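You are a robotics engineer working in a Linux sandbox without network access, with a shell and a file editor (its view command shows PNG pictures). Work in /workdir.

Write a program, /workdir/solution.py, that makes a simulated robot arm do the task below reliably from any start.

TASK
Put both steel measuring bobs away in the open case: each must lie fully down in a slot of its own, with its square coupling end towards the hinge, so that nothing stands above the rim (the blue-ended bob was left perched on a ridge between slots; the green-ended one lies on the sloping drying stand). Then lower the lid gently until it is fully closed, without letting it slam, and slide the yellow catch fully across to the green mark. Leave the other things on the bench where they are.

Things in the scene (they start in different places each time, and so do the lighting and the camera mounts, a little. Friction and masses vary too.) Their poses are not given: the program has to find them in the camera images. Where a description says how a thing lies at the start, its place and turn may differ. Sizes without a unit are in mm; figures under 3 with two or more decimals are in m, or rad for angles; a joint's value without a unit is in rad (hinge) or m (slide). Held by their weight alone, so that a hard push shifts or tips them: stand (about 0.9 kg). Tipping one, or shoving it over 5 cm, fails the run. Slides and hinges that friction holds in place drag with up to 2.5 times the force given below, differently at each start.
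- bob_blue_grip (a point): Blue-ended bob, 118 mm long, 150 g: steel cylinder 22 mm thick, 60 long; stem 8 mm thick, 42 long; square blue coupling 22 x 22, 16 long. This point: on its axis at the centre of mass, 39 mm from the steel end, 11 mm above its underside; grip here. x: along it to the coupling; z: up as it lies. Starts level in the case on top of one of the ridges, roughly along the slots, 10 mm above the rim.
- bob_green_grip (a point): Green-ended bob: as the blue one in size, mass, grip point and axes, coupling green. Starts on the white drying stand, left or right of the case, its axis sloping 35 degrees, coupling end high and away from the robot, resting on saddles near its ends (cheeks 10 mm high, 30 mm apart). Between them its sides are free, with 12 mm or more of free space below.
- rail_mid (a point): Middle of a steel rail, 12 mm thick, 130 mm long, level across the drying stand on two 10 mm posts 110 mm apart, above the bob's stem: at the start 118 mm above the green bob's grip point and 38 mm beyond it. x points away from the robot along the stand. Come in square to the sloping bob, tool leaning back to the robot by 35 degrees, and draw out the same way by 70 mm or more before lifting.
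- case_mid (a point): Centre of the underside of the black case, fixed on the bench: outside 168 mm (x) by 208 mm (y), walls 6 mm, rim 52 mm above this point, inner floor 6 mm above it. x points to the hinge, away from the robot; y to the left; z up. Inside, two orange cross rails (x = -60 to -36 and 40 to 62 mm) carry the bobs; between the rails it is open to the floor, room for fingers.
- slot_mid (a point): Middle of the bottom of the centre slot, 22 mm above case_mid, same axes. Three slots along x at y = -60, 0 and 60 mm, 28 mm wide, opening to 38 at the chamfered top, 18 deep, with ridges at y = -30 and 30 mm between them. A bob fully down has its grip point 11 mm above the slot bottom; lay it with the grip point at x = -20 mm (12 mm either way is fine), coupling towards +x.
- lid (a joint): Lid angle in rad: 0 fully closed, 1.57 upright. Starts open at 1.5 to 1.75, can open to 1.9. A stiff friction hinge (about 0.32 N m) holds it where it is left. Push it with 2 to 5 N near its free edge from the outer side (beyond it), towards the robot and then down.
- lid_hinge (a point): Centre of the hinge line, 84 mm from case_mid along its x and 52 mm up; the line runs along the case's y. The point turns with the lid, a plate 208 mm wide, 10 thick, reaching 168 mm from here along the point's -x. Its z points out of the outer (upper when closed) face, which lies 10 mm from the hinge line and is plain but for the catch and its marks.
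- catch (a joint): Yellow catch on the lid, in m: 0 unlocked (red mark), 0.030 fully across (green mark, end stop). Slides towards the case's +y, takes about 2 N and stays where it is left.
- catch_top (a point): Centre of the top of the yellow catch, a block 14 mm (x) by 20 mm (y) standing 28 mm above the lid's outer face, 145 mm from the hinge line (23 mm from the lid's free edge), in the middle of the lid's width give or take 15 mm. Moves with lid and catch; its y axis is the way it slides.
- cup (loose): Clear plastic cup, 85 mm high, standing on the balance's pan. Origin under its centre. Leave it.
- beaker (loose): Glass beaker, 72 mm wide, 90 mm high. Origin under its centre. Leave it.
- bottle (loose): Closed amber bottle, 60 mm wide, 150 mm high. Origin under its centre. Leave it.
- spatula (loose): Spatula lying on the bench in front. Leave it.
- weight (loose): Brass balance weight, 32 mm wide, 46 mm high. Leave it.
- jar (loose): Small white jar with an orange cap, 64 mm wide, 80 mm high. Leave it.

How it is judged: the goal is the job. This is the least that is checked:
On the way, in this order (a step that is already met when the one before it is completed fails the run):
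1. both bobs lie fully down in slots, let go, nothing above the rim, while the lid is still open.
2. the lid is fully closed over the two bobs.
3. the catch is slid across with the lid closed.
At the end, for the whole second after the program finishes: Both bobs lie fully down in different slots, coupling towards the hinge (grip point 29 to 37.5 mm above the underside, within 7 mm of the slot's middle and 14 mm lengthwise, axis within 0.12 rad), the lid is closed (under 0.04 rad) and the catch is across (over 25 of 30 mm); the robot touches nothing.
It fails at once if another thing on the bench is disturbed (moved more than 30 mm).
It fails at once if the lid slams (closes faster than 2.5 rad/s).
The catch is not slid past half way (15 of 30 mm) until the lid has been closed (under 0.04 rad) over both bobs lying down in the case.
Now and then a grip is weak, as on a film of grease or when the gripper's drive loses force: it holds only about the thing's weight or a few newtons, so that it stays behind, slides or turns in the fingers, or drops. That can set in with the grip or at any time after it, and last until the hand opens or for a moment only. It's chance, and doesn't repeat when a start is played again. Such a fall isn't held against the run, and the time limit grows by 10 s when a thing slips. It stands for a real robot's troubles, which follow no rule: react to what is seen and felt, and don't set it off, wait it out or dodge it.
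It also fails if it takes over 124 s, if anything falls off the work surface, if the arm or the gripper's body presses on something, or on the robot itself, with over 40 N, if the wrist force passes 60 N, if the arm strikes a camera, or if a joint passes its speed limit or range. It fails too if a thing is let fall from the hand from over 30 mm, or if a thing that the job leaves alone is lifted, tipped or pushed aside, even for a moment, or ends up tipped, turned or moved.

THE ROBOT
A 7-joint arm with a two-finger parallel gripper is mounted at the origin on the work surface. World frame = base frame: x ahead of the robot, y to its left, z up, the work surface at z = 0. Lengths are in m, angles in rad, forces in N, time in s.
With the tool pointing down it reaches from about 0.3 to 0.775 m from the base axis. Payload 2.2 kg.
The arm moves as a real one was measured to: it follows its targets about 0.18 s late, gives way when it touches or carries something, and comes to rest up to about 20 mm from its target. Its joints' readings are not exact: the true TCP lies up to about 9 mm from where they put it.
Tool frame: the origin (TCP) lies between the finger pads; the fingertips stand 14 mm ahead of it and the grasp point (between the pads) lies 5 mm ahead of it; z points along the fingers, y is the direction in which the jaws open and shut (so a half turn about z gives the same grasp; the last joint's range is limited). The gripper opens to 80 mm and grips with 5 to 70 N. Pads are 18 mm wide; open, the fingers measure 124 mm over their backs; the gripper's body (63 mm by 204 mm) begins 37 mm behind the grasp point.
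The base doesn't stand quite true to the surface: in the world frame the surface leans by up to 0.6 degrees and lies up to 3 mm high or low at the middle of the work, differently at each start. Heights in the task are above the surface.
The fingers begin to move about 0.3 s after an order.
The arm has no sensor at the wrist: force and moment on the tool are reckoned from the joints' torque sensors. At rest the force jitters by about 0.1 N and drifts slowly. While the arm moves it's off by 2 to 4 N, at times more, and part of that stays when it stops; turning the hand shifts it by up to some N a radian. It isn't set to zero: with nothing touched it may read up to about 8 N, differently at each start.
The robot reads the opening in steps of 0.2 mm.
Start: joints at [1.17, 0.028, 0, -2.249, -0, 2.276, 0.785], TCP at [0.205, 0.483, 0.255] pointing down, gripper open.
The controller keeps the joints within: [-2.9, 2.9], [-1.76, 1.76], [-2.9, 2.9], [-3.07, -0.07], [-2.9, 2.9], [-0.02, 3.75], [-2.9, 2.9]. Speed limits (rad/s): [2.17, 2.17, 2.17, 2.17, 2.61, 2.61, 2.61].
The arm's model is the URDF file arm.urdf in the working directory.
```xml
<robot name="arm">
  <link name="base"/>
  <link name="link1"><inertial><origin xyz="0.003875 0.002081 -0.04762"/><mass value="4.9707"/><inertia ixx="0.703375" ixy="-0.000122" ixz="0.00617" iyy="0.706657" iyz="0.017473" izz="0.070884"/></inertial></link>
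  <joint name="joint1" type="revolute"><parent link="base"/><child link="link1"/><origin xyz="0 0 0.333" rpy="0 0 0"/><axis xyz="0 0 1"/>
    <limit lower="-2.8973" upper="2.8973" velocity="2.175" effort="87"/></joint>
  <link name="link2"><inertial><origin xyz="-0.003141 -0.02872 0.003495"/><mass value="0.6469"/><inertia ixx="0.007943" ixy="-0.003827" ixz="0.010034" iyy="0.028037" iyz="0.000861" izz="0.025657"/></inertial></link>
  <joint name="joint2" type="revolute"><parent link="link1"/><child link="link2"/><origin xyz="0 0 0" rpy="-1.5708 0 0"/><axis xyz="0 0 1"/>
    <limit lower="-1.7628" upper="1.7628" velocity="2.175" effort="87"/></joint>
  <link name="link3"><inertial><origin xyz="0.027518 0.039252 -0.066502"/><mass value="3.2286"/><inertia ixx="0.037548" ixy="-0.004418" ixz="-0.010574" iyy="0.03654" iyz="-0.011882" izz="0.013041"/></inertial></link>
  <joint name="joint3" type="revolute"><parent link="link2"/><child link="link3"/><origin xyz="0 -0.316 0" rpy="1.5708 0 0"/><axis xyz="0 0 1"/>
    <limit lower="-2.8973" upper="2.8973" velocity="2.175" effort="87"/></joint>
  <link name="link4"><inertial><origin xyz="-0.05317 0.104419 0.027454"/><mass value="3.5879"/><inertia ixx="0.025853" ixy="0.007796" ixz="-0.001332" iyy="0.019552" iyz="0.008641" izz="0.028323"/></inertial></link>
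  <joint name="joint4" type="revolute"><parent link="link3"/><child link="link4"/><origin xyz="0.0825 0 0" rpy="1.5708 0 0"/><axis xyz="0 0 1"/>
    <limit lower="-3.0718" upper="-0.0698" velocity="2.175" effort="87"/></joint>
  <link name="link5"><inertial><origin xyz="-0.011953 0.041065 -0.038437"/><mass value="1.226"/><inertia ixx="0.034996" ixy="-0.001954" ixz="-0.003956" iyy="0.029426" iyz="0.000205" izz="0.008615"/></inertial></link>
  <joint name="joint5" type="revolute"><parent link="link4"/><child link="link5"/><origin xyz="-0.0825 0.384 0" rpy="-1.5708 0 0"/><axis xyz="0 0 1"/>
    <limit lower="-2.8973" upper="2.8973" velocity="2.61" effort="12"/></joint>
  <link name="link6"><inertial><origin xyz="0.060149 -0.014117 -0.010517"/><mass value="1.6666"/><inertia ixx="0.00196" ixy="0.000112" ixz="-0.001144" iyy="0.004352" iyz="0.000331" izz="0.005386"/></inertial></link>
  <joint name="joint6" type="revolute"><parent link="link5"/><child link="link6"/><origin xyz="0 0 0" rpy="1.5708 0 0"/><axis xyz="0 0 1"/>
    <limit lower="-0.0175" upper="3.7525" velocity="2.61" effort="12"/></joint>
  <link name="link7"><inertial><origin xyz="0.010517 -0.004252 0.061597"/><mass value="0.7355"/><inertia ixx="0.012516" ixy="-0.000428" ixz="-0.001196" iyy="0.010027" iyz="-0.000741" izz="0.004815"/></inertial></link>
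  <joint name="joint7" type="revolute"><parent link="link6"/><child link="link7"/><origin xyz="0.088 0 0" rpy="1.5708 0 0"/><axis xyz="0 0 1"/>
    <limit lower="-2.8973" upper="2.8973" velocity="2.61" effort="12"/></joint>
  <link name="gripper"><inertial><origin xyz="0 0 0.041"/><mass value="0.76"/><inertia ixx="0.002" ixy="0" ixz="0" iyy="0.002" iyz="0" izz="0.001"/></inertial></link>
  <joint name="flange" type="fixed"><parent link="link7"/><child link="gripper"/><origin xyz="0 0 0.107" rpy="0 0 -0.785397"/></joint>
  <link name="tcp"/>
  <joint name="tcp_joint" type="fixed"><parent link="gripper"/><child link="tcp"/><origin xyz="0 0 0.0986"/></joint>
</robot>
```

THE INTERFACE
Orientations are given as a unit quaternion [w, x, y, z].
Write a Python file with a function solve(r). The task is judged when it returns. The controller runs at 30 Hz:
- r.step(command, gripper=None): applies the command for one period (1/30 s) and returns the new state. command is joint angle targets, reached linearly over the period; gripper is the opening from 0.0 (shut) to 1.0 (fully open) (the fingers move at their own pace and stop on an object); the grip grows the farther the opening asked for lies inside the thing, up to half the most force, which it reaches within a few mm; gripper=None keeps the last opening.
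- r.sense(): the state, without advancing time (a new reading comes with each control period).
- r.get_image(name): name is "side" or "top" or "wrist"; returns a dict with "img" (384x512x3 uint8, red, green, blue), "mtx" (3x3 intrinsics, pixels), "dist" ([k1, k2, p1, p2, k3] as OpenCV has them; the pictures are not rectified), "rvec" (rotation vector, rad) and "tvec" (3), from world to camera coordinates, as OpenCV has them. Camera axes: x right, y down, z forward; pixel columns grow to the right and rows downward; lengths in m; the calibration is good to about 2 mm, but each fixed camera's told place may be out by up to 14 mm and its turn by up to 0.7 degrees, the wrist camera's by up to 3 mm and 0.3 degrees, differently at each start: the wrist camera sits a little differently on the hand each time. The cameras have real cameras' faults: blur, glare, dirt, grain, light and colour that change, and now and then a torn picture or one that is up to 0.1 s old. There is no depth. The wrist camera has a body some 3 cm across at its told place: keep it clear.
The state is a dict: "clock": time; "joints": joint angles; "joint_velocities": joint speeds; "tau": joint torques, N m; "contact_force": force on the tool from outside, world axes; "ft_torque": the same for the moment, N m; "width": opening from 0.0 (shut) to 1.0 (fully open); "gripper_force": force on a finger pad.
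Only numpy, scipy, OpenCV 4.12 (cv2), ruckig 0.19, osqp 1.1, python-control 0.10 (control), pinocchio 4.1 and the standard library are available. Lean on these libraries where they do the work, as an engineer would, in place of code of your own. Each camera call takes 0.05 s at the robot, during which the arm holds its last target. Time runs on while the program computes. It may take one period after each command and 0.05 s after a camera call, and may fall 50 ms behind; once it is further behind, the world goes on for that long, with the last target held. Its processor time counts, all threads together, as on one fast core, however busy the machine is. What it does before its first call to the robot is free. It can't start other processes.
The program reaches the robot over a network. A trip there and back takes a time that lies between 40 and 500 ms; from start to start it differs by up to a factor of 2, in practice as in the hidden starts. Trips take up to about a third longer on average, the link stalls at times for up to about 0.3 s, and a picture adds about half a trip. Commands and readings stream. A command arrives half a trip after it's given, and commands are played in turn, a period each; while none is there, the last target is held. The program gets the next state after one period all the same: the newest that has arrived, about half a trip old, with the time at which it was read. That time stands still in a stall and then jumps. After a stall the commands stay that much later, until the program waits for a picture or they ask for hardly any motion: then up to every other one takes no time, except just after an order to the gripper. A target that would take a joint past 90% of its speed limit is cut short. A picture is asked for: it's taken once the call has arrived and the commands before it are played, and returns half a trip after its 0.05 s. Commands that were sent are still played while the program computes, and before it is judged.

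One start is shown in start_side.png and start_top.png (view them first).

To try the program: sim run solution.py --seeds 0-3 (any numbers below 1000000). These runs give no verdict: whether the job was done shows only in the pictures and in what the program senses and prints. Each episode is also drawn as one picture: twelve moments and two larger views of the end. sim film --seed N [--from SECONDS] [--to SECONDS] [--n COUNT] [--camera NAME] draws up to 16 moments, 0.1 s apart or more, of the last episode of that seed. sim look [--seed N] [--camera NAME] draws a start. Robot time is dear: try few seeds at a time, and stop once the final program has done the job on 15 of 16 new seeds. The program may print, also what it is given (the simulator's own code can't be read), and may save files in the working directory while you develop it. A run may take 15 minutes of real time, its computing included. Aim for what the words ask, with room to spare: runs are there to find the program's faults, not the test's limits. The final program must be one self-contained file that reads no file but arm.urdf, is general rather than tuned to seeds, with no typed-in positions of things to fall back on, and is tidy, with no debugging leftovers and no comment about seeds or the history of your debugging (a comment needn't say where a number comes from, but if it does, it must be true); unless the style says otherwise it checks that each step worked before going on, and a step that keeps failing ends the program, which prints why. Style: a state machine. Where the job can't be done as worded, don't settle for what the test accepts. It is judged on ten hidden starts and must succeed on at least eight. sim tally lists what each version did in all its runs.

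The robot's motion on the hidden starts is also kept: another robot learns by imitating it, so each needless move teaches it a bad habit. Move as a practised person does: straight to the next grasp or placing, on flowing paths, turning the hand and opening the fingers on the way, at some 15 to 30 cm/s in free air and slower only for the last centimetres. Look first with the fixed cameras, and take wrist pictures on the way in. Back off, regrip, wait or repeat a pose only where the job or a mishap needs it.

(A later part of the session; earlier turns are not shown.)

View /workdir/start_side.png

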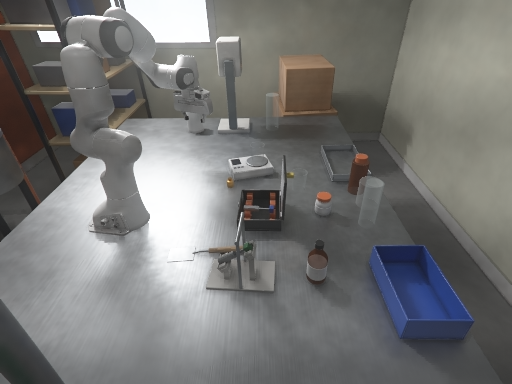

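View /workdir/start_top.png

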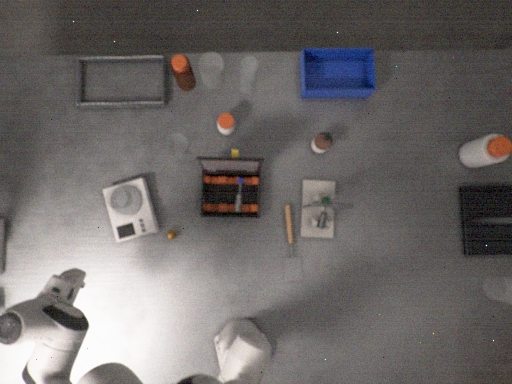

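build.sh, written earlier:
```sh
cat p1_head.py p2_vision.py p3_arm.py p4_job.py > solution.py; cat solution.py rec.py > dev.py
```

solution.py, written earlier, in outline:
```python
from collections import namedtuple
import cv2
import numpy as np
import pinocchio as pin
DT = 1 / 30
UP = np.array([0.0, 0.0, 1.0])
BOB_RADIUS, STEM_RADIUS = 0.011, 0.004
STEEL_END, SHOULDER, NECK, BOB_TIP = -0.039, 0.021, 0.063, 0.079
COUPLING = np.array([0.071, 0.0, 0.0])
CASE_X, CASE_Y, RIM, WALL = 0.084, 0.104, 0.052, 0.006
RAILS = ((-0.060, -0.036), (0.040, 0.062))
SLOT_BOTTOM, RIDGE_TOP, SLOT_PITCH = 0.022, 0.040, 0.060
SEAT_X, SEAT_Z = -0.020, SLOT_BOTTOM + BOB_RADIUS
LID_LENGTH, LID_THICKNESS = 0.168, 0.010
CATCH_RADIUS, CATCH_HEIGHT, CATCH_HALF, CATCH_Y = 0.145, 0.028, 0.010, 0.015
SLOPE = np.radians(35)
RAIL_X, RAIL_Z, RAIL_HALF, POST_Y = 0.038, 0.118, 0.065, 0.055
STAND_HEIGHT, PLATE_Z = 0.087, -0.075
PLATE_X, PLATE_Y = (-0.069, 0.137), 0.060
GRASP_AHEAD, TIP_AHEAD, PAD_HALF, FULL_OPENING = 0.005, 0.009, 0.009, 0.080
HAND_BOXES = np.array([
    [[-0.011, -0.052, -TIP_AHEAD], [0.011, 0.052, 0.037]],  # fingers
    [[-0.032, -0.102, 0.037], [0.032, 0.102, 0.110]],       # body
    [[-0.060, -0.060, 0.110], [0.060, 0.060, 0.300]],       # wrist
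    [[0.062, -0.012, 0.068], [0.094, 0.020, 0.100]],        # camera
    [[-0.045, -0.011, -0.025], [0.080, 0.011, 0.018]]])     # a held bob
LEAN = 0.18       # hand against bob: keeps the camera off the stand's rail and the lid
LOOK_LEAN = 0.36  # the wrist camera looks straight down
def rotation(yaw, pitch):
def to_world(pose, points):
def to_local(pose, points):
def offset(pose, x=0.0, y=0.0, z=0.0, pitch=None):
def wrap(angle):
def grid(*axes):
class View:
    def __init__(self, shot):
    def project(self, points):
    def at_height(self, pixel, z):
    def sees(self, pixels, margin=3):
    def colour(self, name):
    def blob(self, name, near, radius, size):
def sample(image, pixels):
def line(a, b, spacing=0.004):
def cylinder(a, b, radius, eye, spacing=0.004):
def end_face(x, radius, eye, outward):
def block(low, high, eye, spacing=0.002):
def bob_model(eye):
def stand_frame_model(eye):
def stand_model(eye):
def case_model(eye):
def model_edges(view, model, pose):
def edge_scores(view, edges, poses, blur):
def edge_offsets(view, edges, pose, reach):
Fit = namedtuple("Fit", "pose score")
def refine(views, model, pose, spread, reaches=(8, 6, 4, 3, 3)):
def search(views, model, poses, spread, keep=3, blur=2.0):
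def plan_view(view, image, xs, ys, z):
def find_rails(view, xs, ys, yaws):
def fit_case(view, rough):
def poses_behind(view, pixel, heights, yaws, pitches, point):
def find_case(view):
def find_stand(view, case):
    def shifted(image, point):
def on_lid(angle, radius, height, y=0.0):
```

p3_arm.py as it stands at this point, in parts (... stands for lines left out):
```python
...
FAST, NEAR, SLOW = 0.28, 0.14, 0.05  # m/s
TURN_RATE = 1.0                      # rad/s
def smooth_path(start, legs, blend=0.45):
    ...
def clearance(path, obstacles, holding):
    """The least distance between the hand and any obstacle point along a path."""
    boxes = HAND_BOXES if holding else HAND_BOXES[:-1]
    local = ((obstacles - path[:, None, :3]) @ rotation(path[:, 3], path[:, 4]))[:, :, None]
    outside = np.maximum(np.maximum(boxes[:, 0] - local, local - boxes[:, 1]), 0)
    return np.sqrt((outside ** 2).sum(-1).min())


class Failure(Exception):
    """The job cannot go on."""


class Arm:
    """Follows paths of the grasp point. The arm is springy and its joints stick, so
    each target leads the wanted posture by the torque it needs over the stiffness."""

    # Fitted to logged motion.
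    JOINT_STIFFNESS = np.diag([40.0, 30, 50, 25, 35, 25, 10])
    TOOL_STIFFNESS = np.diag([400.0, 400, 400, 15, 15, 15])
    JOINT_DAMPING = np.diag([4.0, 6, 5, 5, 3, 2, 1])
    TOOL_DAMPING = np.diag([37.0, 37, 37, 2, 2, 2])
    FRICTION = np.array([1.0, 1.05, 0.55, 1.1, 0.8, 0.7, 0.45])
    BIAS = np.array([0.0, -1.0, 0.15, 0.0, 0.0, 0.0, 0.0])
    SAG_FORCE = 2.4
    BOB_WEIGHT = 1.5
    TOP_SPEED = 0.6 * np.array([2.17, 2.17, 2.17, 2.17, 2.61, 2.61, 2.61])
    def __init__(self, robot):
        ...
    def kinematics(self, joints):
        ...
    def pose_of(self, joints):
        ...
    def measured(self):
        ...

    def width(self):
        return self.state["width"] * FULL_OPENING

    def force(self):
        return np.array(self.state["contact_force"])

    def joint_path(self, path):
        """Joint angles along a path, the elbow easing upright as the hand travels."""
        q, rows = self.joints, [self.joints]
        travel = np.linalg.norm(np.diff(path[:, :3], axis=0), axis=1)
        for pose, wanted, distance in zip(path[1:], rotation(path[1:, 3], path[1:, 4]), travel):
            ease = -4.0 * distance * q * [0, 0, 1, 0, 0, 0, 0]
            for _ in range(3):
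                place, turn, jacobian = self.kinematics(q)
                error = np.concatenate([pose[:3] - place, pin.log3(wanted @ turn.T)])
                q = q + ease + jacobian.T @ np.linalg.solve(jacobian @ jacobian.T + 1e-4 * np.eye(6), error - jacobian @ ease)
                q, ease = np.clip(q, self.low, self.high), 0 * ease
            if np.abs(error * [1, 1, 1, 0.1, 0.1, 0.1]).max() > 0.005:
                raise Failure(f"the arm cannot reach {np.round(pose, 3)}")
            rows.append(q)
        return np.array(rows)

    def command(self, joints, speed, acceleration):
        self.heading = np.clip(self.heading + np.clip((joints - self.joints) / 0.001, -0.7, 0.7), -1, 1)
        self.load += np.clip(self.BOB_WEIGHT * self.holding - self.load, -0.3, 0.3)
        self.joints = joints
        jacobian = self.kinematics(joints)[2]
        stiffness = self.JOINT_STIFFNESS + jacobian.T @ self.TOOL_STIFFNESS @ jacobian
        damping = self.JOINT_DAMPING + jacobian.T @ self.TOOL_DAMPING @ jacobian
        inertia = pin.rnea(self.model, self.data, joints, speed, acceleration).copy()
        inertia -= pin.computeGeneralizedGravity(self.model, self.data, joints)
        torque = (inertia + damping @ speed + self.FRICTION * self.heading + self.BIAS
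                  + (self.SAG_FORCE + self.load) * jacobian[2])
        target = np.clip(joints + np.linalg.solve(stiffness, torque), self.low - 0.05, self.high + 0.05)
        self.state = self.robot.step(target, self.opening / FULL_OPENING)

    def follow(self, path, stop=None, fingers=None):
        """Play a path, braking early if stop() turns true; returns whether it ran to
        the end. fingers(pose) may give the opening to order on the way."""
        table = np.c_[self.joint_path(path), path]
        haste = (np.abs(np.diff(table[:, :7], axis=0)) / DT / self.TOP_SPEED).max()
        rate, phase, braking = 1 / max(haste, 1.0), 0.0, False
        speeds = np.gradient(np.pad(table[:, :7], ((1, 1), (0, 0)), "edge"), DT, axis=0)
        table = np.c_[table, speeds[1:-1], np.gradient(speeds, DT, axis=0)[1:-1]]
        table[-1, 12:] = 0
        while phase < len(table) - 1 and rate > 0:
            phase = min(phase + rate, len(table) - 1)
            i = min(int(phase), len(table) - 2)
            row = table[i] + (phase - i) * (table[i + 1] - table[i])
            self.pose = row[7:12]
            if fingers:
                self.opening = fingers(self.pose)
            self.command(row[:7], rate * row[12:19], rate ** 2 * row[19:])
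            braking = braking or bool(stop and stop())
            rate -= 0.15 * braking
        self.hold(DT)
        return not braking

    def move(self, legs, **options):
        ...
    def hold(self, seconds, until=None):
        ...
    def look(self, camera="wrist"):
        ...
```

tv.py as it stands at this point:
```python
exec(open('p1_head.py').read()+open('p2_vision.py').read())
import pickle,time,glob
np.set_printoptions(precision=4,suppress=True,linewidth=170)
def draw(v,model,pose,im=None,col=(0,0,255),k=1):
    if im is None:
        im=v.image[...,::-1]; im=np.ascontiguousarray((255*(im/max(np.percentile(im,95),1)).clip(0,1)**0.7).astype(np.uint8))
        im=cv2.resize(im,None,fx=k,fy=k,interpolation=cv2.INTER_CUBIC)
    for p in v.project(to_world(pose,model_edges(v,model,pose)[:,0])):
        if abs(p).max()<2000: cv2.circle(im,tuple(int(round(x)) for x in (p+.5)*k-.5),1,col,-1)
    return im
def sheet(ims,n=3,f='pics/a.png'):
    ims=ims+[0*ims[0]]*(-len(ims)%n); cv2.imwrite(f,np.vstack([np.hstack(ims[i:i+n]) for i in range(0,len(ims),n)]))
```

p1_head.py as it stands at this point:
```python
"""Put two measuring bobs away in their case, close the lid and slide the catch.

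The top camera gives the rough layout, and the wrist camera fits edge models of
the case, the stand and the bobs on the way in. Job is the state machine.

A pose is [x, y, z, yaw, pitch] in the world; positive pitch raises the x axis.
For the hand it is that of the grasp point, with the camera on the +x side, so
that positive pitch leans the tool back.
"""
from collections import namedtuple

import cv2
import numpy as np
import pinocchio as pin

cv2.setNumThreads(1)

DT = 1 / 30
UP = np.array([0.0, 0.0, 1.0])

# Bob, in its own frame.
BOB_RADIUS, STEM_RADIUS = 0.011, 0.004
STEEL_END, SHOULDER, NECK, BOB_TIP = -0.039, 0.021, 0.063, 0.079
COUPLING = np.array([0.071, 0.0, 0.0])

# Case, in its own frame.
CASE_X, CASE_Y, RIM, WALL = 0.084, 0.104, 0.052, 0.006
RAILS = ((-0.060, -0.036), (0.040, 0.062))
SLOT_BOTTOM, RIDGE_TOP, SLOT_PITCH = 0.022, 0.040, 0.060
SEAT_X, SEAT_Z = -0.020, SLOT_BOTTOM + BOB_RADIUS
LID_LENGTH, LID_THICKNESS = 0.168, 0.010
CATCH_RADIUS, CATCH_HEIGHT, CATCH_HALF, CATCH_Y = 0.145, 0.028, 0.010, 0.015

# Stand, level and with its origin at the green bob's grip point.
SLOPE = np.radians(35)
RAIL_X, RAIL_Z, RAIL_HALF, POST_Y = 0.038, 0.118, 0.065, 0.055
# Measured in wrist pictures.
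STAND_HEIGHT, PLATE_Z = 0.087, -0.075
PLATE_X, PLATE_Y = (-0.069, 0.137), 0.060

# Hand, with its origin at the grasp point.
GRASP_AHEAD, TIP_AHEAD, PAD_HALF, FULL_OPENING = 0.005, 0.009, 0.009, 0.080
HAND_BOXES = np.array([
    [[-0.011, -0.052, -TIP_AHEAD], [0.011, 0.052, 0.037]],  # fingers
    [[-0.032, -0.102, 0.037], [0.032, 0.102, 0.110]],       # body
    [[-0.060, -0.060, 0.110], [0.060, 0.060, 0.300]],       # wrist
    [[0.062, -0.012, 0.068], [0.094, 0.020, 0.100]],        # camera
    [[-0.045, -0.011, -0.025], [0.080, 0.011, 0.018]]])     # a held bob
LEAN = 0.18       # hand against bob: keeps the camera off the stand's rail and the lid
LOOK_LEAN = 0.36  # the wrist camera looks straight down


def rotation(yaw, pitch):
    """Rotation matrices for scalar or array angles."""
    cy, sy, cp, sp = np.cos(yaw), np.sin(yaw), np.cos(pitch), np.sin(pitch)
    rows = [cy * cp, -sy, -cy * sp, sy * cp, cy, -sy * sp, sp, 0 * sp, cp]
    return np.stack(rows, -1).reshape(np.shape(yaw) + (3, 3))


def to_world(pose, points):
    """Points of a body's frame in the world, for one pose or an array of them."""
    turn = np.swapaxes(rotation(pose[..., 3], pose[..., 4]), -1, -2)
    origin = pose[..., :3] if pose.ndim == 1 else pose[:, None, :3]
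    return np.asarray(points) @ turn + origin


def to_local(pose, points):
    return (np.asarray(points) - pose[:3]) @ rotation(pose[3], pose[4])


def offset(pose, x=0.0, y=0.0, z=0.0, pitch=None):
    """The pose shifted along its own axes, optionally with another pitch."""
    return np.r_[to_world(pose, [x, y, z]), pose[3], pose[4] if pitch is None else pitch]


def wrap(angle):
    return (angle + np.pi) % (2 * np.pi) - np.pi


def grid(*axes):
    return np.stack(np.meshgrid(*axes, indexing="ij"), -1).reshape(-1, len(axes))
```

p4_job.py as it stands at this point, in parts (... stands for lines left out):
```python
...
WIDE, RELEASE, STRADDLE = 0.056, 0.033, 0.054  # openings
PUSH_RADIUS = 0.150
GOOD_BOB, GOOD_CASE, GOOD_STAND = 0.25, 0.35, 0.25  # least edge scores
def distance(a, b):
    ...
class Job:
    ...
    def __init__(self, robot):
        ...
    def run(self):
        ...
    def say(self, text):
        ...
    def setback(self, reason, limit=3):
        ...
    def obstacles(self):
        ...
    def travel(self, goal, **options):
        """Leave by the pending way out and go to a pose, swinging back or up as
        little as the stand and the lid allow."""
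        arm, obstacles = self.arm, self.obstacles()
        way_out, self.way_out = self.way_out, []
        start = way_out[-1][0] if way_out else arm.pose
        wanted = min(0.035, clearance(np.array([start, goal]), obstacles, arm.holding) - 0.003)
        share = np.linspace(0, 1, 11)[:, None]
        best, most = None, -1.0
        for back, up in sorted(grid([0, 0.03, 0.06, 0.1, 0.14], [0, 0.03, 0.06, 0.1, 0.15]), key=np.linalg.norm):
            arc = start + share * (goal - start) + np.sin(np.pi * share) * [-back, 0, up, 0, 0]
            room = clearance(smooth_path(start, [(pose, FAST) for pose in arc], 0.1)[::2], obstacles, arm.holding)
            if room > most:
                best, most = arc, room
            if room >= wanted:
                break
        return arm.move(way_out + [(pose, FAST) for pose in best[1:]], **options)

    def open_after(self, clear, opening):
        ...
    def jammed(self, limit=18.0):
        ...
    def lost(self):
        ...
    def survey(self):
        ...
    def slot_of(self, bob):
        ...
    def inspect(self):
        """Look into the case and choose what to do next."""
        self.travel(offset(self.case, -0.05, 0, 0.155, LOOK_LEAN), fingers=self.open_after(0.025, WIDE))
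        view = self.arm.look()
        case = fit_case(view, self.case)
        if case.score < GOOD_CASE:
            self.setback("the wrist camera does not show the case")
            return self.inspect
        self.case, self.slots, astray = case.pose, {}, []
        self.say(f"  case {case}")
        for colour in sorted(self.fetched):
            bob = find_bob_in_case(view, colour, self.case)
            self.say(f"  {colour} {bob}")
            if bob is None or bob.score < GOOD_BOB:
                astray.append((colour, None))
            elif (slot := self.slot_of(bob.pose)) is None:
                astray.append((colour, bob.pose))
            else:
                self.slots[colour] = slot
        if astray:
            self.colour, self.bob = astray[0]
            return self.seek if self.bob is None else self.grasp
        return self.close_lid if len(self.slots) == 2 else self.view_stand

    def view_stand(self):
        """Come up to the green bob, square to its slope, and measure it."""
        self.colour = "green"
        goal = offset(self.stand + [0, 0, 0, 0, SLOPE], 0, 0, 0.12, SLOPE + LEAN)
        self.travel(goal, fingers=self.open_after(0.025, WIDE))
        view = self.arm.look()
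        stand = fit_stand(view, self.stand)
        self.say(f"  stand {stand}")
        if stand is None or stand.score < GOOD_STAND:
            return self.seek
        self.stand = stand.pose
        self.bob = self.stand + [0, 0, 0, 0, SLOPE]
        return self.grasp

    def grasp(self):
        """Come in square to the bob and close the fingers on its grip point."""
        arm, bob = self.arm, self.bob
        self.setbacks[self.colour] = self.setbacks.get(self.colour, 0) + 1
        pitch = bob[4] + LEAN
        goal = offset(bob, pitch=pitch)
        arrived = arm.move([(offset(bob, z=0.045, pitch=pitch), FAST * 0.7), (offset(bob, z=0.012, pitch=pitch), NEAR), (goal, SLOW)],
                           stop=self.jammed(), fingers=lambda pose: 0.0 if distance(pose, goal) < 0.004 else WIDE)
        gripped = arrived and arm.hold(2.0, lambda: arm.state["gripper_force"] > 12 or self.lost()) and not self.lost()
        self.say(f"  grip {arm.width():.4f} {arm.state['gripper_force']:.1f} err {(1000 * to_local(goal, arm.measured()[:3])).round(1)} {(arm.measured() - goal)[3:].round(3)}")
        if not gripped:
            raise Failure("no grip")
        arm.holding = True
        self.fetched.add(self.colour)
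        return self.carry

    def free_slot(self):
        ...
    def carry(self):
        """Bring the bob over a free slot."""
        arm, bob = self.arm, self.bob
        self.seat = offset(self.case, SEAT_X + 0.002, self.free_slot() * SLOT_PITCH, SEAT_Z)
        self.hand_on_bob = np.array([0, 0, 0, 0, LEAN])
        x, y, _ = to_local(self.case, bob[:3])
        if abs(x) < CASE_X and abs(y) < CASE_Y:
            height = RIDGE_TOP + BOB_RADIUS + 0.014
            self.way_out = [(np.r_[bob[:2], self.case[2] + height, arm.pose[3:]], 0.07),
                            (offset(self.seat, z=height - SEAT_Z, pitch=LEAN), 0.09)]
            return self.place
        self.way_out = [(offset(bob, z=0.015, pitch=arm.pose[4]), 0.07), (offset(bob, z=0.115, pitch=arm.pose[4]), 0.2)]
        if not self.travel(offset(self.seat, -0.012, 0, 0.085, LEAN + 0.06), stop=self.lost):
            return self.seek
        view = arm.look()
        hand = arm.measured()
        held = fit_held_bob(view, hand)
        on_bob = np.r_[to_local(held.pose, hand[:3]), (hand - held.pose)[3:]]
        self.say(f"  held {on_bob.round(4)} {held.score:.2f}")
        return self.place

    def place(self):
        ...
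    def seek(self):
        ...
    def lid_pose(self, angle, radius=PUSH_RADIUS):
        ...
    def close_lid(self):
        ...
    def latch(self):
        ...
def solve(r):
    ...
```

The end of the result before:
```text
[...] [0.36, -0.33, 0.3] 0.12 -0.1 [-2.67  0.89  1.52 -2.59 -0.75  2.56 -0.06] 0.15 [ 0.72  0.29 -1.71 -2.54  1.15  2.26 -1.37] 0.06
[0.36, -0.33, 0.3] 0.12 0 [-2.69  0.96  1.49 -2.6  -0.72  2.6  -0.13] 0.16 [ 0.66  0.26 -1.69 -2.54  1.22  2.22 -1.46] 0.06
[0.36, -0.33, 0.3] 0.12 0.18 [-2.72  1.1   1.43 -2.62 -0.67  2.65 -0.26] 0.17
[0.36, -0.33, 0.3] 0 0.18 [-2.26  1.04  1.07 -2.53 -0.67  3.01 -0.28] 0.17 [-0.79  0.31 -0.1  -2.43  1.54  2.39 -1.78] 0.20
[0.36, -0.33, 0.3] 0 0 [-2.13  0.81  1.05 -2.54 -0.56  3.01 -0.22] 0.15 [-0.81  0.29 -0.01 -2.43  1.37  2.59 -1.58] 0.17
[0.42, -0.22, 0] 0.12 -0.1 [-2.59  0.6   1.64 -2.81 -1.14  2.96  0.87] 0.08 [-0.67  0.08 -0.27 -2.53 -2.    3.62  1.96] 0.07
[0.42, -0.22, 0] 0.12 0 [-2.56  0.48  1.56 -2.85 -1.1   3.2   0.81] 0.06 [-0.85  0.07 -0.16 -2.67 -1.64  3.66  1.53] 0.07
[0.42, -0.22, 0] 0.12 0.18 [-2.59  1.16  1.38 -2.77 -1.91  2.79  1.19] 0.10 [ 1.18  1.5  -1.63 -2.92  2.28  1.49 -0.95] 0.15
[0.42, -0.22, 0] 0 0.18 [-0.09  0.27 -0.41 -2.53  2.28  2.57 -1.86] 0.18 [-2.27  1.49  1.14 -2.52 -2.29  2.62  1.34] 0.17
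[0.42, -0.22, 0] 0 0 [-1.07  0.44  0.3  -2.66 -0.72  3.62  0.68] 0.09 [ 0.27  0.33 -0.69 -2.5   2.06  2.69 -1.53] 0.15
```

```bash
cd /workdir; python3 - <<'E'
s=open('p3_arm.py').read()
a=s.index('    def joint_path'); b=s.index('    def command')
s=s[:a]+'''    def joint_path(self, path):
        """Joint angles along a path. The spare freedom goes to keeping joint 5 near
        zero, so that the elbow swings out and the wrist never has to flip over."""
        q, rows = self.joints, [self.joints]
        travel = np.linalg.norm(np.diff(path, axis=0) * [1, 1, 1, 0.1, 0.1], axis=1)
        for pose, wanted, length in zip(path[1:], rotation(path[1:, 3], path[1:, 4]), travel):
            crowding = np.maximum(q - self.high + 0.25, 0) - np.maximum(self.low + 0.25 - q, 0)
            ease = -length * self.MOBILITY * (self.POSTURE_PULL * q + self.LIMIT_PULL * crowding)
            for _ in range(4):
                place, turn, jacobian = self.kinematics(q)
                error = np.concatenate([pose[:3] - place, pin.log3(wanted @ turn.T)])
                lever = self.MOBILITY[:, None] * jacobian.T
                q = q + ease + lever @ np.linalg.solve(jacobian @ lever + 1e-5 * np.eye(6), error - jacobian @ ease)
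                q, ease = np.clip(q, self.low, self.high), 0 * ease
            if np.abs(error * [1, 1, 1, 0.1, 0.1, 0.1]).max() > 0.005:
                raise Failure(f"the arm cannot reach {np.round(pose, 3)}")
            rows.append(q)
        return np.array(rows)

'''+s[b:]
s=s.replace('''    TOP_SPEED =''','''    MOBILITY = np.array([1.0, 1, 1, 1, 0.15, 1, 1])
    POSTURE_PULL = np.array([0, 0, 5.0, 0, 40, 0, 0])
    LIMIT_PULL = 60.0
    TOP_SPEED =''')
open('p3_arm.py','w').write(s)
s=open('p1_head.py').read()
s=s.replace("LEAN = 0.18       # hand against bob: keeps the camera off the stand's rail and the lid\n","# The hand leans back a little from square to a bob, which keeps the camera off\n# the lid and off the stand's rail.\nLEAN, STAND_LEAN = 0.18, 0.11\n")
open('p1_head.py','w').write(s)
s=open('p4_job.py').read()
s=s.replace("0, 0, 0.12, SLOPE + LEAN)","0.015, 0, 0.11, SLOPE + STAND_LEAN)")
s=s.replace("pitch = bob[4] + LEAN\n","self.lean = STAND_LEAN if bob[4] > 0.4 else LEAN\n        pitch = bob[4] + self.lean\n")
s=s.replace("np.array([0, 0, 0, 0, LEAN])","np.array([0, 0, 0, 0, self.lean])")
s=s.replace("(offset(bob, z=0.015, pitch=arm.pose[4]), 0.07), (offset(bob, z=0.115, pitch=arm.pose[4]), 0.2)]","(offset(bob, z=0.015, pitch=arm.pose[4]), 0.07), (offset(bob, z=0.07, pitch=arm.pose[4]), 0.2),\n                        (offset(bob, z=0.11, pitch=arm.pose[4] - 0.08), 0.2)]")
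s=s.replace("offset(self.seat, -0.012, 0, 0.085, LEAN + 0.06)","offset(self.seat, -0.016, 0, 0.075, self.lean + 0.1)")
open('p4_job.py','w').write(s)
E
sh build.sh
cat > off.py <<'E'
from solution import *
import time, solution,sys
np.set_printoptions(precision=2,suppress=True,linewidth=190)
class Fake:
    def __init__(s): s.q=np.array([1.17,0.028,0,-2.249,0,2.276,0.785]); s.Q=[]; s.g=1; s.n=0
    def sense(s): return dict(clock=len(s.Q)/30,joints=s.q,contact_force=np.zeros(3),width=max(s.g,.275),gripper_force=30*(s.g<.27))
    def step(s,q,g): s.q=s.j.arm.joints; s.Q.append((q,s.q,s.j.arm.pose)); s.g=g; return s.sense()
def test(N,verb):
  rng=np.random.default_rng(0); out=[]
  while len(out)<N:
    f=Fake(); j=Job(f); f.j=j; j.say=lambda t:0
    cy=rng.uniform(-.15,.15); side=rng.choice([-1,1])
    j.case=np.array([rng.uniform(.44,.61),cy,0,rng.uniform(-.25,.25),0]); sy=side*rng.uniform(.22,.44); sx=rng.uniform(.33,.6)
    if abs(sy-cy)<.24 or not .46<np.hypot(sx,sy)<.68: continue
    j.stand=np.array([sx,sy,.087,rng.uniform(-.35,.35),0]); j.lid_angle=rng.uniform(1.5,1.78)
    look=offset(j.case,-0.05,0,0.155,LOOK_LEAN); ob=j.obstacles()
    j.arm.look=lambda:0; solution.fit_held_bob=lambda v,h:Fit(h-[0,0,0,0,STAND_LEAN],1); solution.fit_stand=lambda v,s:Fit(s,1); err=''
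    try:
        j.travel(look); j.colour='blue'; j.bob=offset(j.case,-.02,.03,.051); j.grasp(); j.carry(); j.place(); j.travel(look); j.slots={'blue':0}
        j.view_stand(); j.grasp(); j.carry(); j.place(); j.travel(look); n=len(f.Q); j.close_lid(); j.latch()
    except Failure as e: err=str(e)
    if not f.Q: out.append((0,0,1)); print('start',err); continue
    C,Q,P=map(np.array,zip(*f.Q)); sp=(abs(np.diff(C,axis=0))*30/(Arm.TOP_SPEED/.6)).max()
    if verb>1 or verb and err: print(j.case[[0,1,3]],j.stand[[0,1,3]],round(len(Q)/30,1),sp.round(2),Q.min(0),Q.max(0),err)
    out.append((len(Q)/30,abs(np.diff(Q,axis=0)).sum(),bool(err)))
  o=np.array(out); return o[:,2].sum(),o[o[:,2]==0,:2].mean(0),o[:,0].max()
if __name__=='__main__':
    print(test(30,2))
    for m5,p3,p5,lp in ((.15,5,40,60),(.15,5,150,100),(.05,5,300,100),(.3,5,60,100),(.15,0,100,100),(.05,15,600,200),(.15,15,300,200)):
        Arm.MOBILITY[4]=m5; Arm.POSTURE_PULL[[2,4]]=p3,p5; Arm.LIMIT_PULL=lp; print(m5,p3,p5,lp,test(60,0))
E
OMP_NUM_THREADS=1 python3 off.py
```

```text
[0.55 0.06 0.09] [0.37 0.31 0.16] 26.3 1.04 [-1.21 -0.78 -0.27 -2.97 -0.42  2.1   0.75] [ 1.17  0.52  2.09 -1.61  0.06  3.61  1.94] 
[ 0.59 -0.06  0.22] [ 0.48 -0.3  -0.12] 13.5 0.73 [-2.09 -0.23 -0.68 -2.79 -0.03  2.28 -0.08] [ 1.17  0.73  1.56 -2.2   0.62  3.56  0.79] the arm cannot reach [ 0.38 -0.26  0.24 -0.06  0.56]
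[ 0.57 -0.12 -0.13] [ 0.35 -0.41 -0.11] 21.9 0.81 [-2.8  -0.28 -0.44 -2.86 -0.06  2.28 -0.44] [ 1.17  0.82  2.15 -2.23  0.56  3.3   0.83] the arm cannot reach [ 0.3  -0.36  0.22 -0.12  0.56]
[ 0.58 -0.01 -0.13] [ 0.44  0.23 -0.21] 27.2 0.83 [-1.37 -0.82 -0.78 -2.9  -0.68  2.09  0.79] [ 1.17  0.57  2.05 -1.6   0.    3.42  2.13] 
[ 0.55  0.02 -0.15] [ 0.43  0.43 -0.28] 31.7 0.72 [ 0.07 -0.18 -1.7  -2.81 -0.4   2.09  0.79] [ 2.38  0.91  0.04 -1.61  0.09  3.15  2.24] 
[0.51 0.13 0.23] [ 0.44 -0.33  0.08] 29.8 0.64 [-1.24 -0.15 -0.19 -2.77 -0.06  2.1  -1.64] [ 1.17  0.51  0.7  -1.63  1.71  3.17  0.9 ] 
[ 0.57  0.13 -0.  ] [ 0.54 -0.34 -0.06] 30.1 0.66 [-1.76 -0.09 -0.48 -2.67 -0.21  2.03 -0.03] [ 1.17  0.81  1.09 -1.43  0.05  3.38  1.25] 
[0.59 0.14 0.24] [0.37 0.43 0.33] 31.4 0.65 [ 0.21 -0.08 -1.56 -2.73 -0.28  1.95  0.67] [ 2.38  0.77  0.   -1.22  0.12  3.48  1.74] 
[ 0.6  -0.02  0.03] [0.4  0.28 0.27] 9.4 1.03 [-0.7  -0.42 -0.33 -2.98 -0.17  2.28  0.5 ] [ 1.17  0.59  1.5  -2.17  0.25  3.53  1.45] the arm cannot reach [0.37 0.27 0.13 0.27 0.72]
[ 0.54 -0.11  0.03] [ 0.48  0.4  -0.15] 53.4 1.04 [-0.88 -0.32 -1.47 -2.86 -0.09  2.11 -0.12] [ 2.11  0.9   0.65 -1.65  0.78  3.28  2.02] 
[0.55 0.1  0.23] [ 0.48 -0.3   0.07] 31.8 0.78 [-2.15 -0.15 -0.3  -2.83 -0.08  2.07 -0.27] [ 1.17  0.8   1.53 -1.54  0.27  3.39  0.82] 
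[ 0.59 -0.11 -0.23] [0.44 0.4  0.23] 30.5 0.65 [-0.19 -0.24 -1.54 -2.76 -0.1   2.04  0.76] [ 2.14  0.78 -0.   -1.46  0.11  3.45  1.65] 
[ 0.61 -0.    0.14] [ 0.4  -0.29  0.25] 30.1 0.76 [-0.96 -0.81 -2.02 -2.83 -0.03  1.94 -0.76] [ 1.17  0.76  0.9  -1.2   0.76  3.23  0.79] 
[ 0.61  0.   -0.09] [0.57 0.26 0.22] 23.9 0.65 [-0.01 -0.15 -0.78 -2.66 -0.06  1.96  0.79] [ 1.27  0.72  0.   -1.26  0.06  3.59  1.2 ] 
[0.6  0.14 0.12] [ 0.4  -0.41 -0.25] 38.5 0.66 [-2.35 -0.07 -0.22 -2.88 -0.09  1.95 -0.14] [ 1.17  0.77  1.63 -1.23  0.06  3.46  0.98] 
[0.51 0.06 0.21] [ 0.49  0.34 -0.21] 35.6 0.7 [-0.24 -0.22 -1.42 -2.81 -1.15  2.16  0.35] [ 2.13  0.85  0.41 -1.81  0.44  3.18  2.28] 
[0.46 0.01 0.24] [ 0.33 -0.35  0.19] 2.7 0.65 [ 0.44 -0.35 -0.74 -2.97 -0.05  2.28  0.43] [ 1.17  0.03 -0.   -2.25  0.05  3.14  0.82] the arm cannot reach [0.43 0.03 0.09 0.24 0.19]
[ 0.6   0.03 -0.21] [ 0.53 -0.33 -0.23] 27.5 0.65 [-1.61 -0.13 -0.45 -2.64 -0.21  2.01  0.24] [ 1.17  0.72  0.95 -1.4   0.05  3.52  1.27] 
start the arm cannot reach [0.32 0.13 0.2  0.47 0.21]
[0.47 0.04 0.09] [ 0.52  0.29 -0.03] 17.4 0.86 [-2.48 -0.8  -0.07 -2.92 -0.1   2.28  0.75] [ 1.17  0.4   2.74 -2.25  0.1   3.42  1.77] the arm cannot reach [0.44 0.1  0.09 0.09 0.16]
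[0.46 0.09 0.04] [ 0.55 -0.26 -0.01] 3.1 0.62 [-0.35 -0.25 -0.06 -2.9  -0.18  2.28  0.79] [ 1.17  0.03  0.54 -2.25  0.    3.15  1.13] the arm cannot reach [0.43 0.12 0.09 0.04 0.19]
[ 0.58 -0.1  -0.01] [ 0.49 -0.4   0.11] 29.1 0.76 [-2.01 -0.26 -0.55 -2.79 -0.06  2.   -0.42] [ 1.17  0.89  1.26 -1.35  0.48  3.15  0.81] 
[ 0.58 -0.13 -0.06] [0.6  0.29 0.2 ] 26.1 0.78 [-0.53 -0.28 -0.72 -2.8  -0.05  2.01  0.21] [ 1.23  0.74  0.29 -1.38  0.47  3.48  1.22] 
[ 0.45 -0.02  0.1 ] [ 0.55 -0.39 -0.12] 2.4 0.65 [ 0.3  -0.38 -0.57 -2.99 -0.06  2.28  0.55] [ 1.17  0.03 -0.   -2.25  0.02  3.15  0.86] the arm cannot reach [0.43 0.   0.09 0.1  0.19]
[ 0.5  -0.08 -0.04] [ 0.36  0.34 -0.07] 14.3 0.73 [-0.63 -0.35 -1.17 -2.92 -0.06  2.28  0.11] [ 1.17  0.45  0.53 -2.25  0.69  3.11  0.86] the arm cannot reach [ 0.38  0.05  0.17 -0.05  0.47]
[0.51 0.1  0.24] [0.47 0.43 0.18] 29.8 0.75 [ 0.04 -0.18 -1.18 -2.76 -0.33  2.12  0.53] [ 2.01  0.84  0.17 -1.69  0.26  3.32  1.76] 
[ 0.56 -0.01 -0.1 ] [ 0.48 -0.39 -0.28] 27.0 0.66 [-1.85 -0.21 -0.27 -2.75 -0.13  2.1   0.1 ] [ 1.17  0.75  1.06 -1.62  0.06  3.49  1.01] 
[ 0.52 -0.13 -0.04] [ 0.49  0.31 -0.26] 75.6 0.96 [-0.97 -0.36 -1.64 -2.9  -0.36  2.1  -0.1 ] [ 2.17  0.86  0.73 -1.62  0.8   3.3   2.05] 
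[0.59 0.06 0.04] [ 0.52 -0.23  0.05] 32.5 0.65 [-1.88 -0.13 -0.23 -2.76 -0.05  1.98 -0.11] [ 1.17  0.75  1.48 -1.31  0.35  3.53  0.93] 
[0.58 0.01 0.25] [ 0.38  0.3  -0.08] 8.8 0.85 [-0.41 -0.33 -0.67 -2.78 -0.05  2.28  0.01] [ 1.17  0.55  0.41 -2.25  0.62  3.03  0.8 ] the arm cannot reach [0.36 0.16 0.2  0.07 0.56]
(np.float64(10.0), array([33.39, 33.17]), np.float64(75.6))
start the arm cannot reach [0.32 0.13 0.2  0.47 0.21]
start the arm cannot reach [0.32 0.13 0.19 0.49 0.21]
0.15 5 40 60 (np.float64(29.0), array([33.13, 33.68]), np.float64(75.6))
start the arm cannot reach [0.32 0.13 0.2  0.47 0.21]
start the arm cannot reach [0.32 0.13 0.19 0.49 0.21]
0.15 5 150 100 (np.float64(32.0), array([32.9 , 33.41]), np.float64(43.56666666666667))
start the arm cannot reach [0.32 0.13 0.2  0.47 0.21]
start the arm cannot reach [0.32 0.13 0.19 0.49 0.21]
0.05 5 300 100 (np.float64(33.0), array([37.7 , 34.27]), np.float64(64.16666666666667))
start the arm cannot reach [0.32 0.13 0.2  0.47 0.21]
start the arm cannot reach [0.32 0.13 0.19 0.49 0.21]
0.3 5 60 100 (np.float64(28.0), array([32.42, 34.8 ]), np.float64(56.46666666666667))
start the arm cannot reach [0.32 0.13 0.2  0.47 0.21]
start the arm cannot reach [0.32 0.13 0.19 0.49 0.21]
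0.15 0 100 100 (np.float64(31.0), array([32.91, 33.84]), np.float64(45.4))
start the arm cannot reach [0.32 0.13 0.2  0.47 0.21]
start the arm cannot reach [0.32 0.13 0.19 0.49 0.21]
0.05 15 600 200 (np.float64(33.0), array([40.4 , 34.64]), np.float64(71.46666666666667))
start the arm cannot reach [0.32 0.13 0.2  0.47 0.21]
start the arm cannot reach [0.32 0.13 0.19 0.49 0.21]
0.15 15 300 200 (np.float64(32.0), array([34.97, 33.75]), np.float64(46.46666666666667))
```

```bash
cd /workdir; python3 - <<'E'
s=open('p3_arm.py').read()
a=s.index('    def joint_path'); b=s.index('    def command')
s=s[:a]+'''    def misses(self, postures, poses):
        """Errors of postures against poses, and their Jacobians, angles weighted by a lever."""
        errors, jacobians = np.empty((len(poses), 6)), np.empty((len(poses), 6, 7))
        for i, (q, pose, wanted) in enumerate(zip(postures, poses, rotation(poses[:, 3], poses[:, 4]))):
            place, turn, jacobians[i] = self.kinematics(q)
            errors[i, :3], errors[i, 3:] = pose[:3] - place, pin.log3(wanted @ turn.T)
        return errors * self.LEVER, jacobians * self.LEVER[:, None]

    def reach(self, postures, poses, rounds):
        """Move each posture the short way onto its pose; also returns the errors."""
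        for _ in range(rounds):
            errors, jacobians = self.misses(postures, poses)
            back = jacobians.transpose(0, 2, 1)
            step = back @ np.linalg.solve(jacobians @ back + 1e-4 * np.eye(6), errors[..., None])
            postures = np.clip(postures + np.clip(step[..., 0], -0.3, 0.3), self.low, self.high)
        return postures, np.linalg.norm(errors, axis=1)

    def ease(self, postures, poses, spacing):
        """Optimise a chain of postures through poses for little joint travel, room
        to the joints' limits and a plain final posture; returns it and its cost."""
        n = len(poses)
        difference = np.kron(np.eye(n) - np.eye(n, k=-1), np.diag(self.EFFORT)) / np.sqrt(spacing)
        bending = difference.T @ difference
        plain = np.zeros((n, 7))
        plain[-1] = self.PLAINNESS
        for weight in np.geomspace(2e3, 2e5, 10):
            errors, jacobians = self.misses(postures, poses)
            crowding = np.maximum(postures - self.high + 0.12, 0) - np.maximum(self.low + 0.12 - postures, 0)
            travel = difference @ (postures - self.joints).ravel()
            back = weight * jacobians.transpose(0, 2, 1)
            hessian = bending + block_diag(*(back @ jacobians)) + np.diag((300 * (crowding != 0) + plain + 1).ravel())
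            downhill = ((back @ errors[..., None])[..., 0] - 300 * crowding - plain * postures).ravel() - difference.T @ travel
            step = solveh_banded([np.r_[np.zeros(k), np.diag(hessian, k)] for k in range(7, -1, -1)], downhill)
            postures = postures + step.reshape(n, 7) / max(np.abs(step).max() / 0.5, 1)
        return postures, travel @ travel + weight * (errors ** 2).sum() + 300 * (crowding ** 2).sum() + (plain * postures ** 2).sum()

    def joint_path(self, path, then=None):
        """Joint angles along a path, chosen so that the pose `then` can follow it.
        A long move may swing the elbow out or turn the wrist, whichever is easier."""
        whole = path if then is None else np.vstack([path, then])
        along = np.r_[0, np.cumsum(np.linalg.norm(np.diff(whole, axis=0) * self.LEVER[:5], axis=1) + 1e-7)]
        knots = np.linspace(0, along[-1], int(np.clip(along[-1] / 0.03, 3, 18)))
        poses = np.stack([np.interp(knots[1:], along, column) for column in whole.T], 1)
        ends = [self.joints]
        if along[-1] > 0.25:
            bearing = np.arctan2(whole[-1, 1], whole[-1, 0])
            aside = wrap(bearing - whole[-1, 3])
            ends += [[bearing + elbow, 0.5, -elbow, -2.3, wrist, 2.7, 0.785 + aside - wrist]
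                     for elbow, wrist in np.sign(aside) * np.array([(0, 0), (1.0, 0), (0, -1.5)])]
        ends = self.reach(np.array(ends), poses[[-1] * len(ends)], 12)[0]
        share = knots[1:, None] / knots[-1]
        chain = min((self.ease(self.joints + share * (end - self.joints), poses, max(knots[1], 0.005)) for end in ends),
                    key=lambda result: result[1])[0]
        guide = CubicSpline(knots, np.vstack([self.joints, chain]), bc_type="natural")(along[:len(path)])
        postures, errors = self.reach(guide, path, 3)
        if errors.max() > 0.01 or errors[-1] > 0.003:
            raise Failure(f"the arm cannot reach {np.round(path[errors.argmax()], 3)}")
        return postures

'''+s[b:]
a=s.index('    MOBILITY'); b=s.index('    TOP_SPEED')
s=s[:a]+'''
    LEVER = np.array([1, 1, 1, 0.15, 0.15, 0.15])
    EFFORT = np.array([1, 1, 1, 1, 0.6, 0.6, 0.5])
    PLAINNESS = np.array([0, 0, 3.0, 0, 1.0, 0, 0])
'''+s[b:]
s=s.replace("def follow(self, path, stop=None, fingers=None):","def follow(self, path, stop=None, fingers=None, then=None):").replace("self.joint_path(path), path","self.joint_path(path, then), path")
open('p3_arm.py','w').write(s)
s=open('p1_head.py').read()
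s=s.replace("import pinocchio as pin\n","import pinocchio as pin\nfrom scipy.interpolate import CubicSpline\nfrom scipy.linalg import block_diag, solveh_banded\n")
s=s.replace("LOOK_LEAN = 0.36  # the wrist camera looks straight down\n","")
open('p1_head.py','w').write(s)
s=open('p4_job.py').read()
s=s.replace("offset(self.case, -0.05, 0, 0.155, LOOK_LEAN)","offset(self.case, -0.027, 0, 0.175, LEAN)")
s=s.replace("self.travel(goal, fingers=self.open_after(0.025, WIDE))","self.travel(goal, fingers=self.open_after(0.025, WIDE), then=self.stand + [0, 0, 0, 0, SLOPE + STAND_LEAN])")
s=s.replace("key=np.linalg.norm)","key=lambda bulge: bulge @ [1.5, 1])")
open('p4_job.py','w').write(s)
s=open('off.py').read()
s=s.replace("-0.05,0,0.155,LOOK_LEAN","-0.027,0,0.175,LEAN").split("    for m5")[0].replace("print(test(30,2))","t=time.time(); print(test(40,2),(time.time()-t)/40)")
open('off.py','w').write(s)
E
sh build.sh; OMP_NUM_THREADS=1 python3 off.py
```

```text
[0.55 0.06 0.09] [0.37 0.31 0.16] 6.6 0.39 [ 0.19 -0.31 -0.24 -2.51 -0.06  2.22  0.64] [ 1.17  0.51 -0.   -2.25  0.2   3.04  0.83] the arm cannot reach [0.32 0.3  0.19 0.15 0.72]
[ 0.59 -0.06  0.22] [ 0.48 -0.3  -0.12] 26.1 0.65 [-0.6  -0.49 -0.25 -2.79 -0.03  2.01 -1.61] [ 1.17  0.65  0.09 -1.38  2.12  2.95  0.78] 
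[ 0.57 -0.12 -0.13] [ 0.35 -0.41 -0.11] 24.8 0.65 [-0.83 -0.26 -0.27 -2.7  -0.05  2.06 -1.63] [ 1.17  0.58  0.04 -1.51  1.76  2.97  0.81] 
[ 0.58 -0.01 -0.13] [ 0.44  0.23 -0.21] 6.8 0.37 [ 0.1  -0.34 -0.25 -2.51 -0.08  2.22  0.79] [ 1.17  0.55 -0.   -2.25  0.16  3.    0.91] the arm cannot reach [ 0.39  0.24  0.19 -0.21  0.72]
[ 0.55  0.02 -0.15] [ 0.43  0.43 -0.28] 25.0 0.61 [ 0.11 -0.18 -0.85 -2.68 -1.06  2.09  0.79] [ 1.78  0.72 -0.   -1.61  0.2   3.03  2.74] 
[0.51 0.13 0.23] [ 0.44 -0.33  0.08] 24.8 0.63 [-0.5  -0.17 -0.3  -2.78 -0.04  2.1  -1.59] [ 1.17  0.51  0.01 -1.63  1.78  3.08  0.9 ] 
[ 0.57  0.13 -0.  ] [ 0.54 -0.34 -0.06] 26.1 0.64 [-0.33 -0.07 -0.37 -2.57 -0.15  2.02 -1.39] [ 1.17  0.63 -0.   -1.43  1.87  3.08  1.22] 
[0.59 0.14 0.24] [0.37 0.43 0.33] 26.3 0.73 [ 0.35 -0.13 -1.45 -2.73 -1.42  1.93  0.37] [ 2.34  0.94 -0.   -1.22  0.76  3.53  2.75] 
[ 0.6  -0.02  0.03] [0.4  0.28 0.27] 6.8 0.36 [ 0.07 -0.26 -0.24 -2.53 -0.04  2.28  0.52] [ 1.17  0.6  -0.   -2.17  0.26  2.94  0.79] the arm cannot reach [0.35 0.26 0.19 0.27 0.72]
[ 0.54 -0.11  0.03] [ 0.48  0.4  -0.15] 29.1 0.64 [-0.22 -0.29 -0.83 -2.75 -1.29  2.11  0.21] [ 1.56  0.73  0.02 -1.65  0.4   3.13  2.73] 
[0.55 0.1  0.23] [ 0.48 -0.3   0.07] 24.3 0.64 [-0.4  -0.12 -0.28 -2.69 -0.02  2.07 -1.58] [ 1.17  0.56  0.   -1.54  1.87  3.04  0.81] 
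[ 0.59 -0.11 -0.23] [0.44 0.4  0.23] 25.6 0.66 [-0.04 -0.22 -1.4  -2.67 -0.24  2.    0.31] [ 2.15  0.79 -0.   -1.45  0.98  3.45  1.76] 
[ 0.61 -0.    0.14] [ 0.4  -0.29  0.25] 25.7 0.66 [-0.67 -0.52 -0.25 -2.79 -0.04  1.94 -1.71] [ 1.17  0.76  0.09 -1.2   1.68  2.93  0.79] 
[ 0.61  0.   -0.09] [0.57 0.26 0.22] 23.3 0.65 [ 0.14 -0.13 -0.62 -2.56 -0.04  1.95  0.64] [ 1.17  0.74 -0.   -1.26  0.52  3.59  1.11] 
[0.6  0.14 0.12] [ 0.4  -0.41 -0.25] 27.3 0.65 [-0.53 -0.05 -0.38 -2.71 -0.06  1.95 -1.56] [ 1.17  0.74 -0.   -1.23  1.97  3.11  0.99] 
[0.51 0.06 0.21] [ 0.49  0.34 -0.21] 27.7 0.62 [ 0.15 -0.19 -0.99 -2.76 -1.2   2.16  0.49] [ 1.68  0.75  0.   -1.81  0.25  3.12  2.74] 
[0.46 0.01 0.24] [ 0.33 -0.35  0.19] 24.4 0.66 [-0.98 -0.54 -0.31 -2.98 -0.08  2.22 -1.73] [ 1.17  0.39  0.33 -1.97  1.55  3.21  0.8 ] 
[ 0.6   0.03 -0.21] [ 0.53 -0.33 -0.23] 23.6 0.71 [-1.45 -0.11 -0.28 -2.54 -0.92  2.    0.64] [ 1.17  0.67  0.68 -1.4   0.12  3.54  1.48] 
[ 0.45 -0.13 -0.05] [0.46 0.41 0.29] 27.9 0.67 [-1.12 -0.43 -0.37 -2.9  -2.12  2.2   0.22] [ 1.17  0.86  1.24 -1.93  0.41  3.17  2.75] 
[0.47 0.04 0.09] [ 0.52  0.29 -0.03] 23.8 0.64 [ 0.1  -0.26 -1.33 -2.88 -1.23  2.22  0.21] [ 1.82  0.89  0.01 -1.99  0.95  3.44  2.55] 
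[0.46 0.09 0.04] [ 0.55 -0.26 -0.01] 26.6 0.64 [-0.27 -0.23 -0.28 -2.88 -0.16  2.21 -1.5 ] [ 1.17  0.51  0.04 -1.95  2.01  3.2   1.11] 
[ 0.58 -0.1  -0.01] [ 0.49 -0.4   0.11] 24.8 0.65 [-0.64 -0.23 -0.27 -2.68 -0.04  2.   -1.41] [ 1.17  0.67 -0.   -1.35  1.54  2.97  0.79] 
[ 0.58 -0.13 -0.06] [0.6  0.29 0.2 ] 24.0 0.65 [-0.12 -0.25 -0.55 -2.69 -0.04  2.    0.32] [ 1.17  0.72 -0.   -1.38  0.61  3.49  0.99] 
[ 0.45 -0.02  0.1 ] [ 0.55 -0.39 -0.12] 23.0 0.67 [-0.61 -0.34 -0.31 -2.93 -0.11  2.22 -1.3 ] [ 1.17  0.63  0.11 -1.89  1.71  3.22  0.83] 
[ 0.5  -0.08 -0.04] [ 0.36  0.34 -0.07] 6.8 0.42 [-0.14 -0.32 -0.31 -2.79 -0.09  2.28  0.4 ] [ 1.17  0.45  0.01 -2.25  0.31  3.12  0.83] the arm cannot reach [ 0.38  0.09  0.18 -0.05  0.4 ]
[0.51 0.1  0.24] [0.47 0.43 0.18] 23.5 0.62 [ 0.25 -0.15 -1.12 -2.72 -0.95  2.11  0.26] [ 1.92  0.85 -0.   -1.68  0.82  3.31  2.42] 
[ 0.56 -0.01 -0.1 ] [ 0.48 -0.39 -0.28] 24.9 0.63 [-0.4  -0.18 -0.34 -2.64 -0.08  2.1  -1.44] [ 1.17  0.55 -0.   -1.62  2.04  3.07  0.99] 
[ 0.52 -0.13 -0.04] [ 0.49  0.31 -0.26] 26.8 0.62 [-0.19 -0.32 -1.42 -2.81 -1.35  2.07 -0.11] [ 2.18  0.76 -0.   -1.61  1.13  3.18  2.76] 
[0.59 0.06 0.04] [ 0.52 -0.23  0.05] 26.7 0.65 [-0.14 -0.11 -0.36 -2.62 -0.04  1.98 -1.58] [ 1.17  0.7  -0.   -1.31  2.08  3.07  0.91] 
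[0.58 0.01 0.25] [ 0.38  0.3  -0.08] 6.7 0.37 [ 0.08 -0.27 -0.23 -2.54 -0.03  2.28  0.26] [ 1.17  0.55 -0.   -2.25  0.34  2.97  0.79] the arm cannot reach [ 0.33  0.3   0.19 -0.08  0.72]
[ 0.46 -0.02  0.11] [0.38 0.28 0.25] 6.5 0.49 [-0.12 -0.33 -0.31 -2.82 -0.1   2.28  0.43] [ 1.17  0.39  0.1  -2.25  0.24  3.21  0.83] the arm cannot reach [0.33 0.27 0.19 0.25 0.72]
[ 0.59 -0.   -0.21] [ 0.42  0.37 -0.23] 25.3 0.75 [ 0.15 -0.23 -1.52 -2.79 -1.11  1.98  0.55] [ 2.43  0.75 -0.   -1.38  0.82  3.06  2.77] 
[ 0.6  -0.04 -0.15] [ 0.34  0.33 -0.24] 6.9 0.36 [ 0.06 -0.28 -0.25 -2.54 -0.06  2.28  0.74] [ 1.17  0.59 -0.   -2.18  0.19  2.95  0.86] the arm cannot reach [ 0.29  0.34  0.19 -0.24  0.72]
[ 0.53  0.09 -0.14] [ 0.33 -0.34  0.15] 31.7 0.61 [-1.08 -0.37 -0.34 -2.99 -0.21  2.12 -1.73] [ 1.17  0.5   0.49 -1.67  1.58  3.19  1.35] 
[ 0.45  0.04 -0.13] [0.44 0.35 0.34] 6.3 0.5 [ 0.22 -0.27 -0.28 -2.79 -0.21  2.28  0.79] [ 1.17  0.38 -0.   -2.25  0.    3.22  1.24] the arm cannot reach [0.39 0.32 0.18 0.33 0.71]
[ 0.54 -0.1   0.1 ] [0.41 0.25 0.15] 13.2 0.64 [-0.14 -0.28 -0.51 -2.84 -0.04  2.28  0.04] [ 1.5   0.51  0.36 -2.25  1.12  3.67  0.79] the arm cannot reach [0.41 0.25 0.09 0.15 0.72]
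[ 0.58 -0.05  0.04] [ 0.4  -0.32 -0.3 ] 25.2 0.66 [-0.49 -0.19 -0.27 -2.77 -0.03  2.08 -1.79] [ 1.17  0.58 -0.   -1.57  2.31  3.06  0.79] 
[0.47 0.02 0.24] [ 0.45 -0.24 -0.07] 24.2 0.63 [-0.32 -0.27 -0.3  -2.87 -0.07  2.23 -1.78] [ 1.17  0.42  0.1  -2.02  2.26  3.18  0.8 ] 
[ 0.56  0.07 -0.21] [ 0.47 -0.3  -0.05] 29.3 0.64 [-0.27 -0.11 -0.58 -2.68 -0.21  2.12 -1.6 ] [ 1.17  0.55 -0.   -1.68  2.04  3.14  1.39] 
[ 0.58 -0.03  0.09] [ 0.53 -0.4   0.13] 24.2 0.65 [-0.64 -0.18 -0.26 -2.63 -0.03  2.   -1.31] [ 1.17  0.66  0.01 -1.37  1.46  2.97  0.79] 
(np.float64(9.0), array([25.68, 29.63]), np.float64(31.666666666666668)) 0.2547311902046204
```

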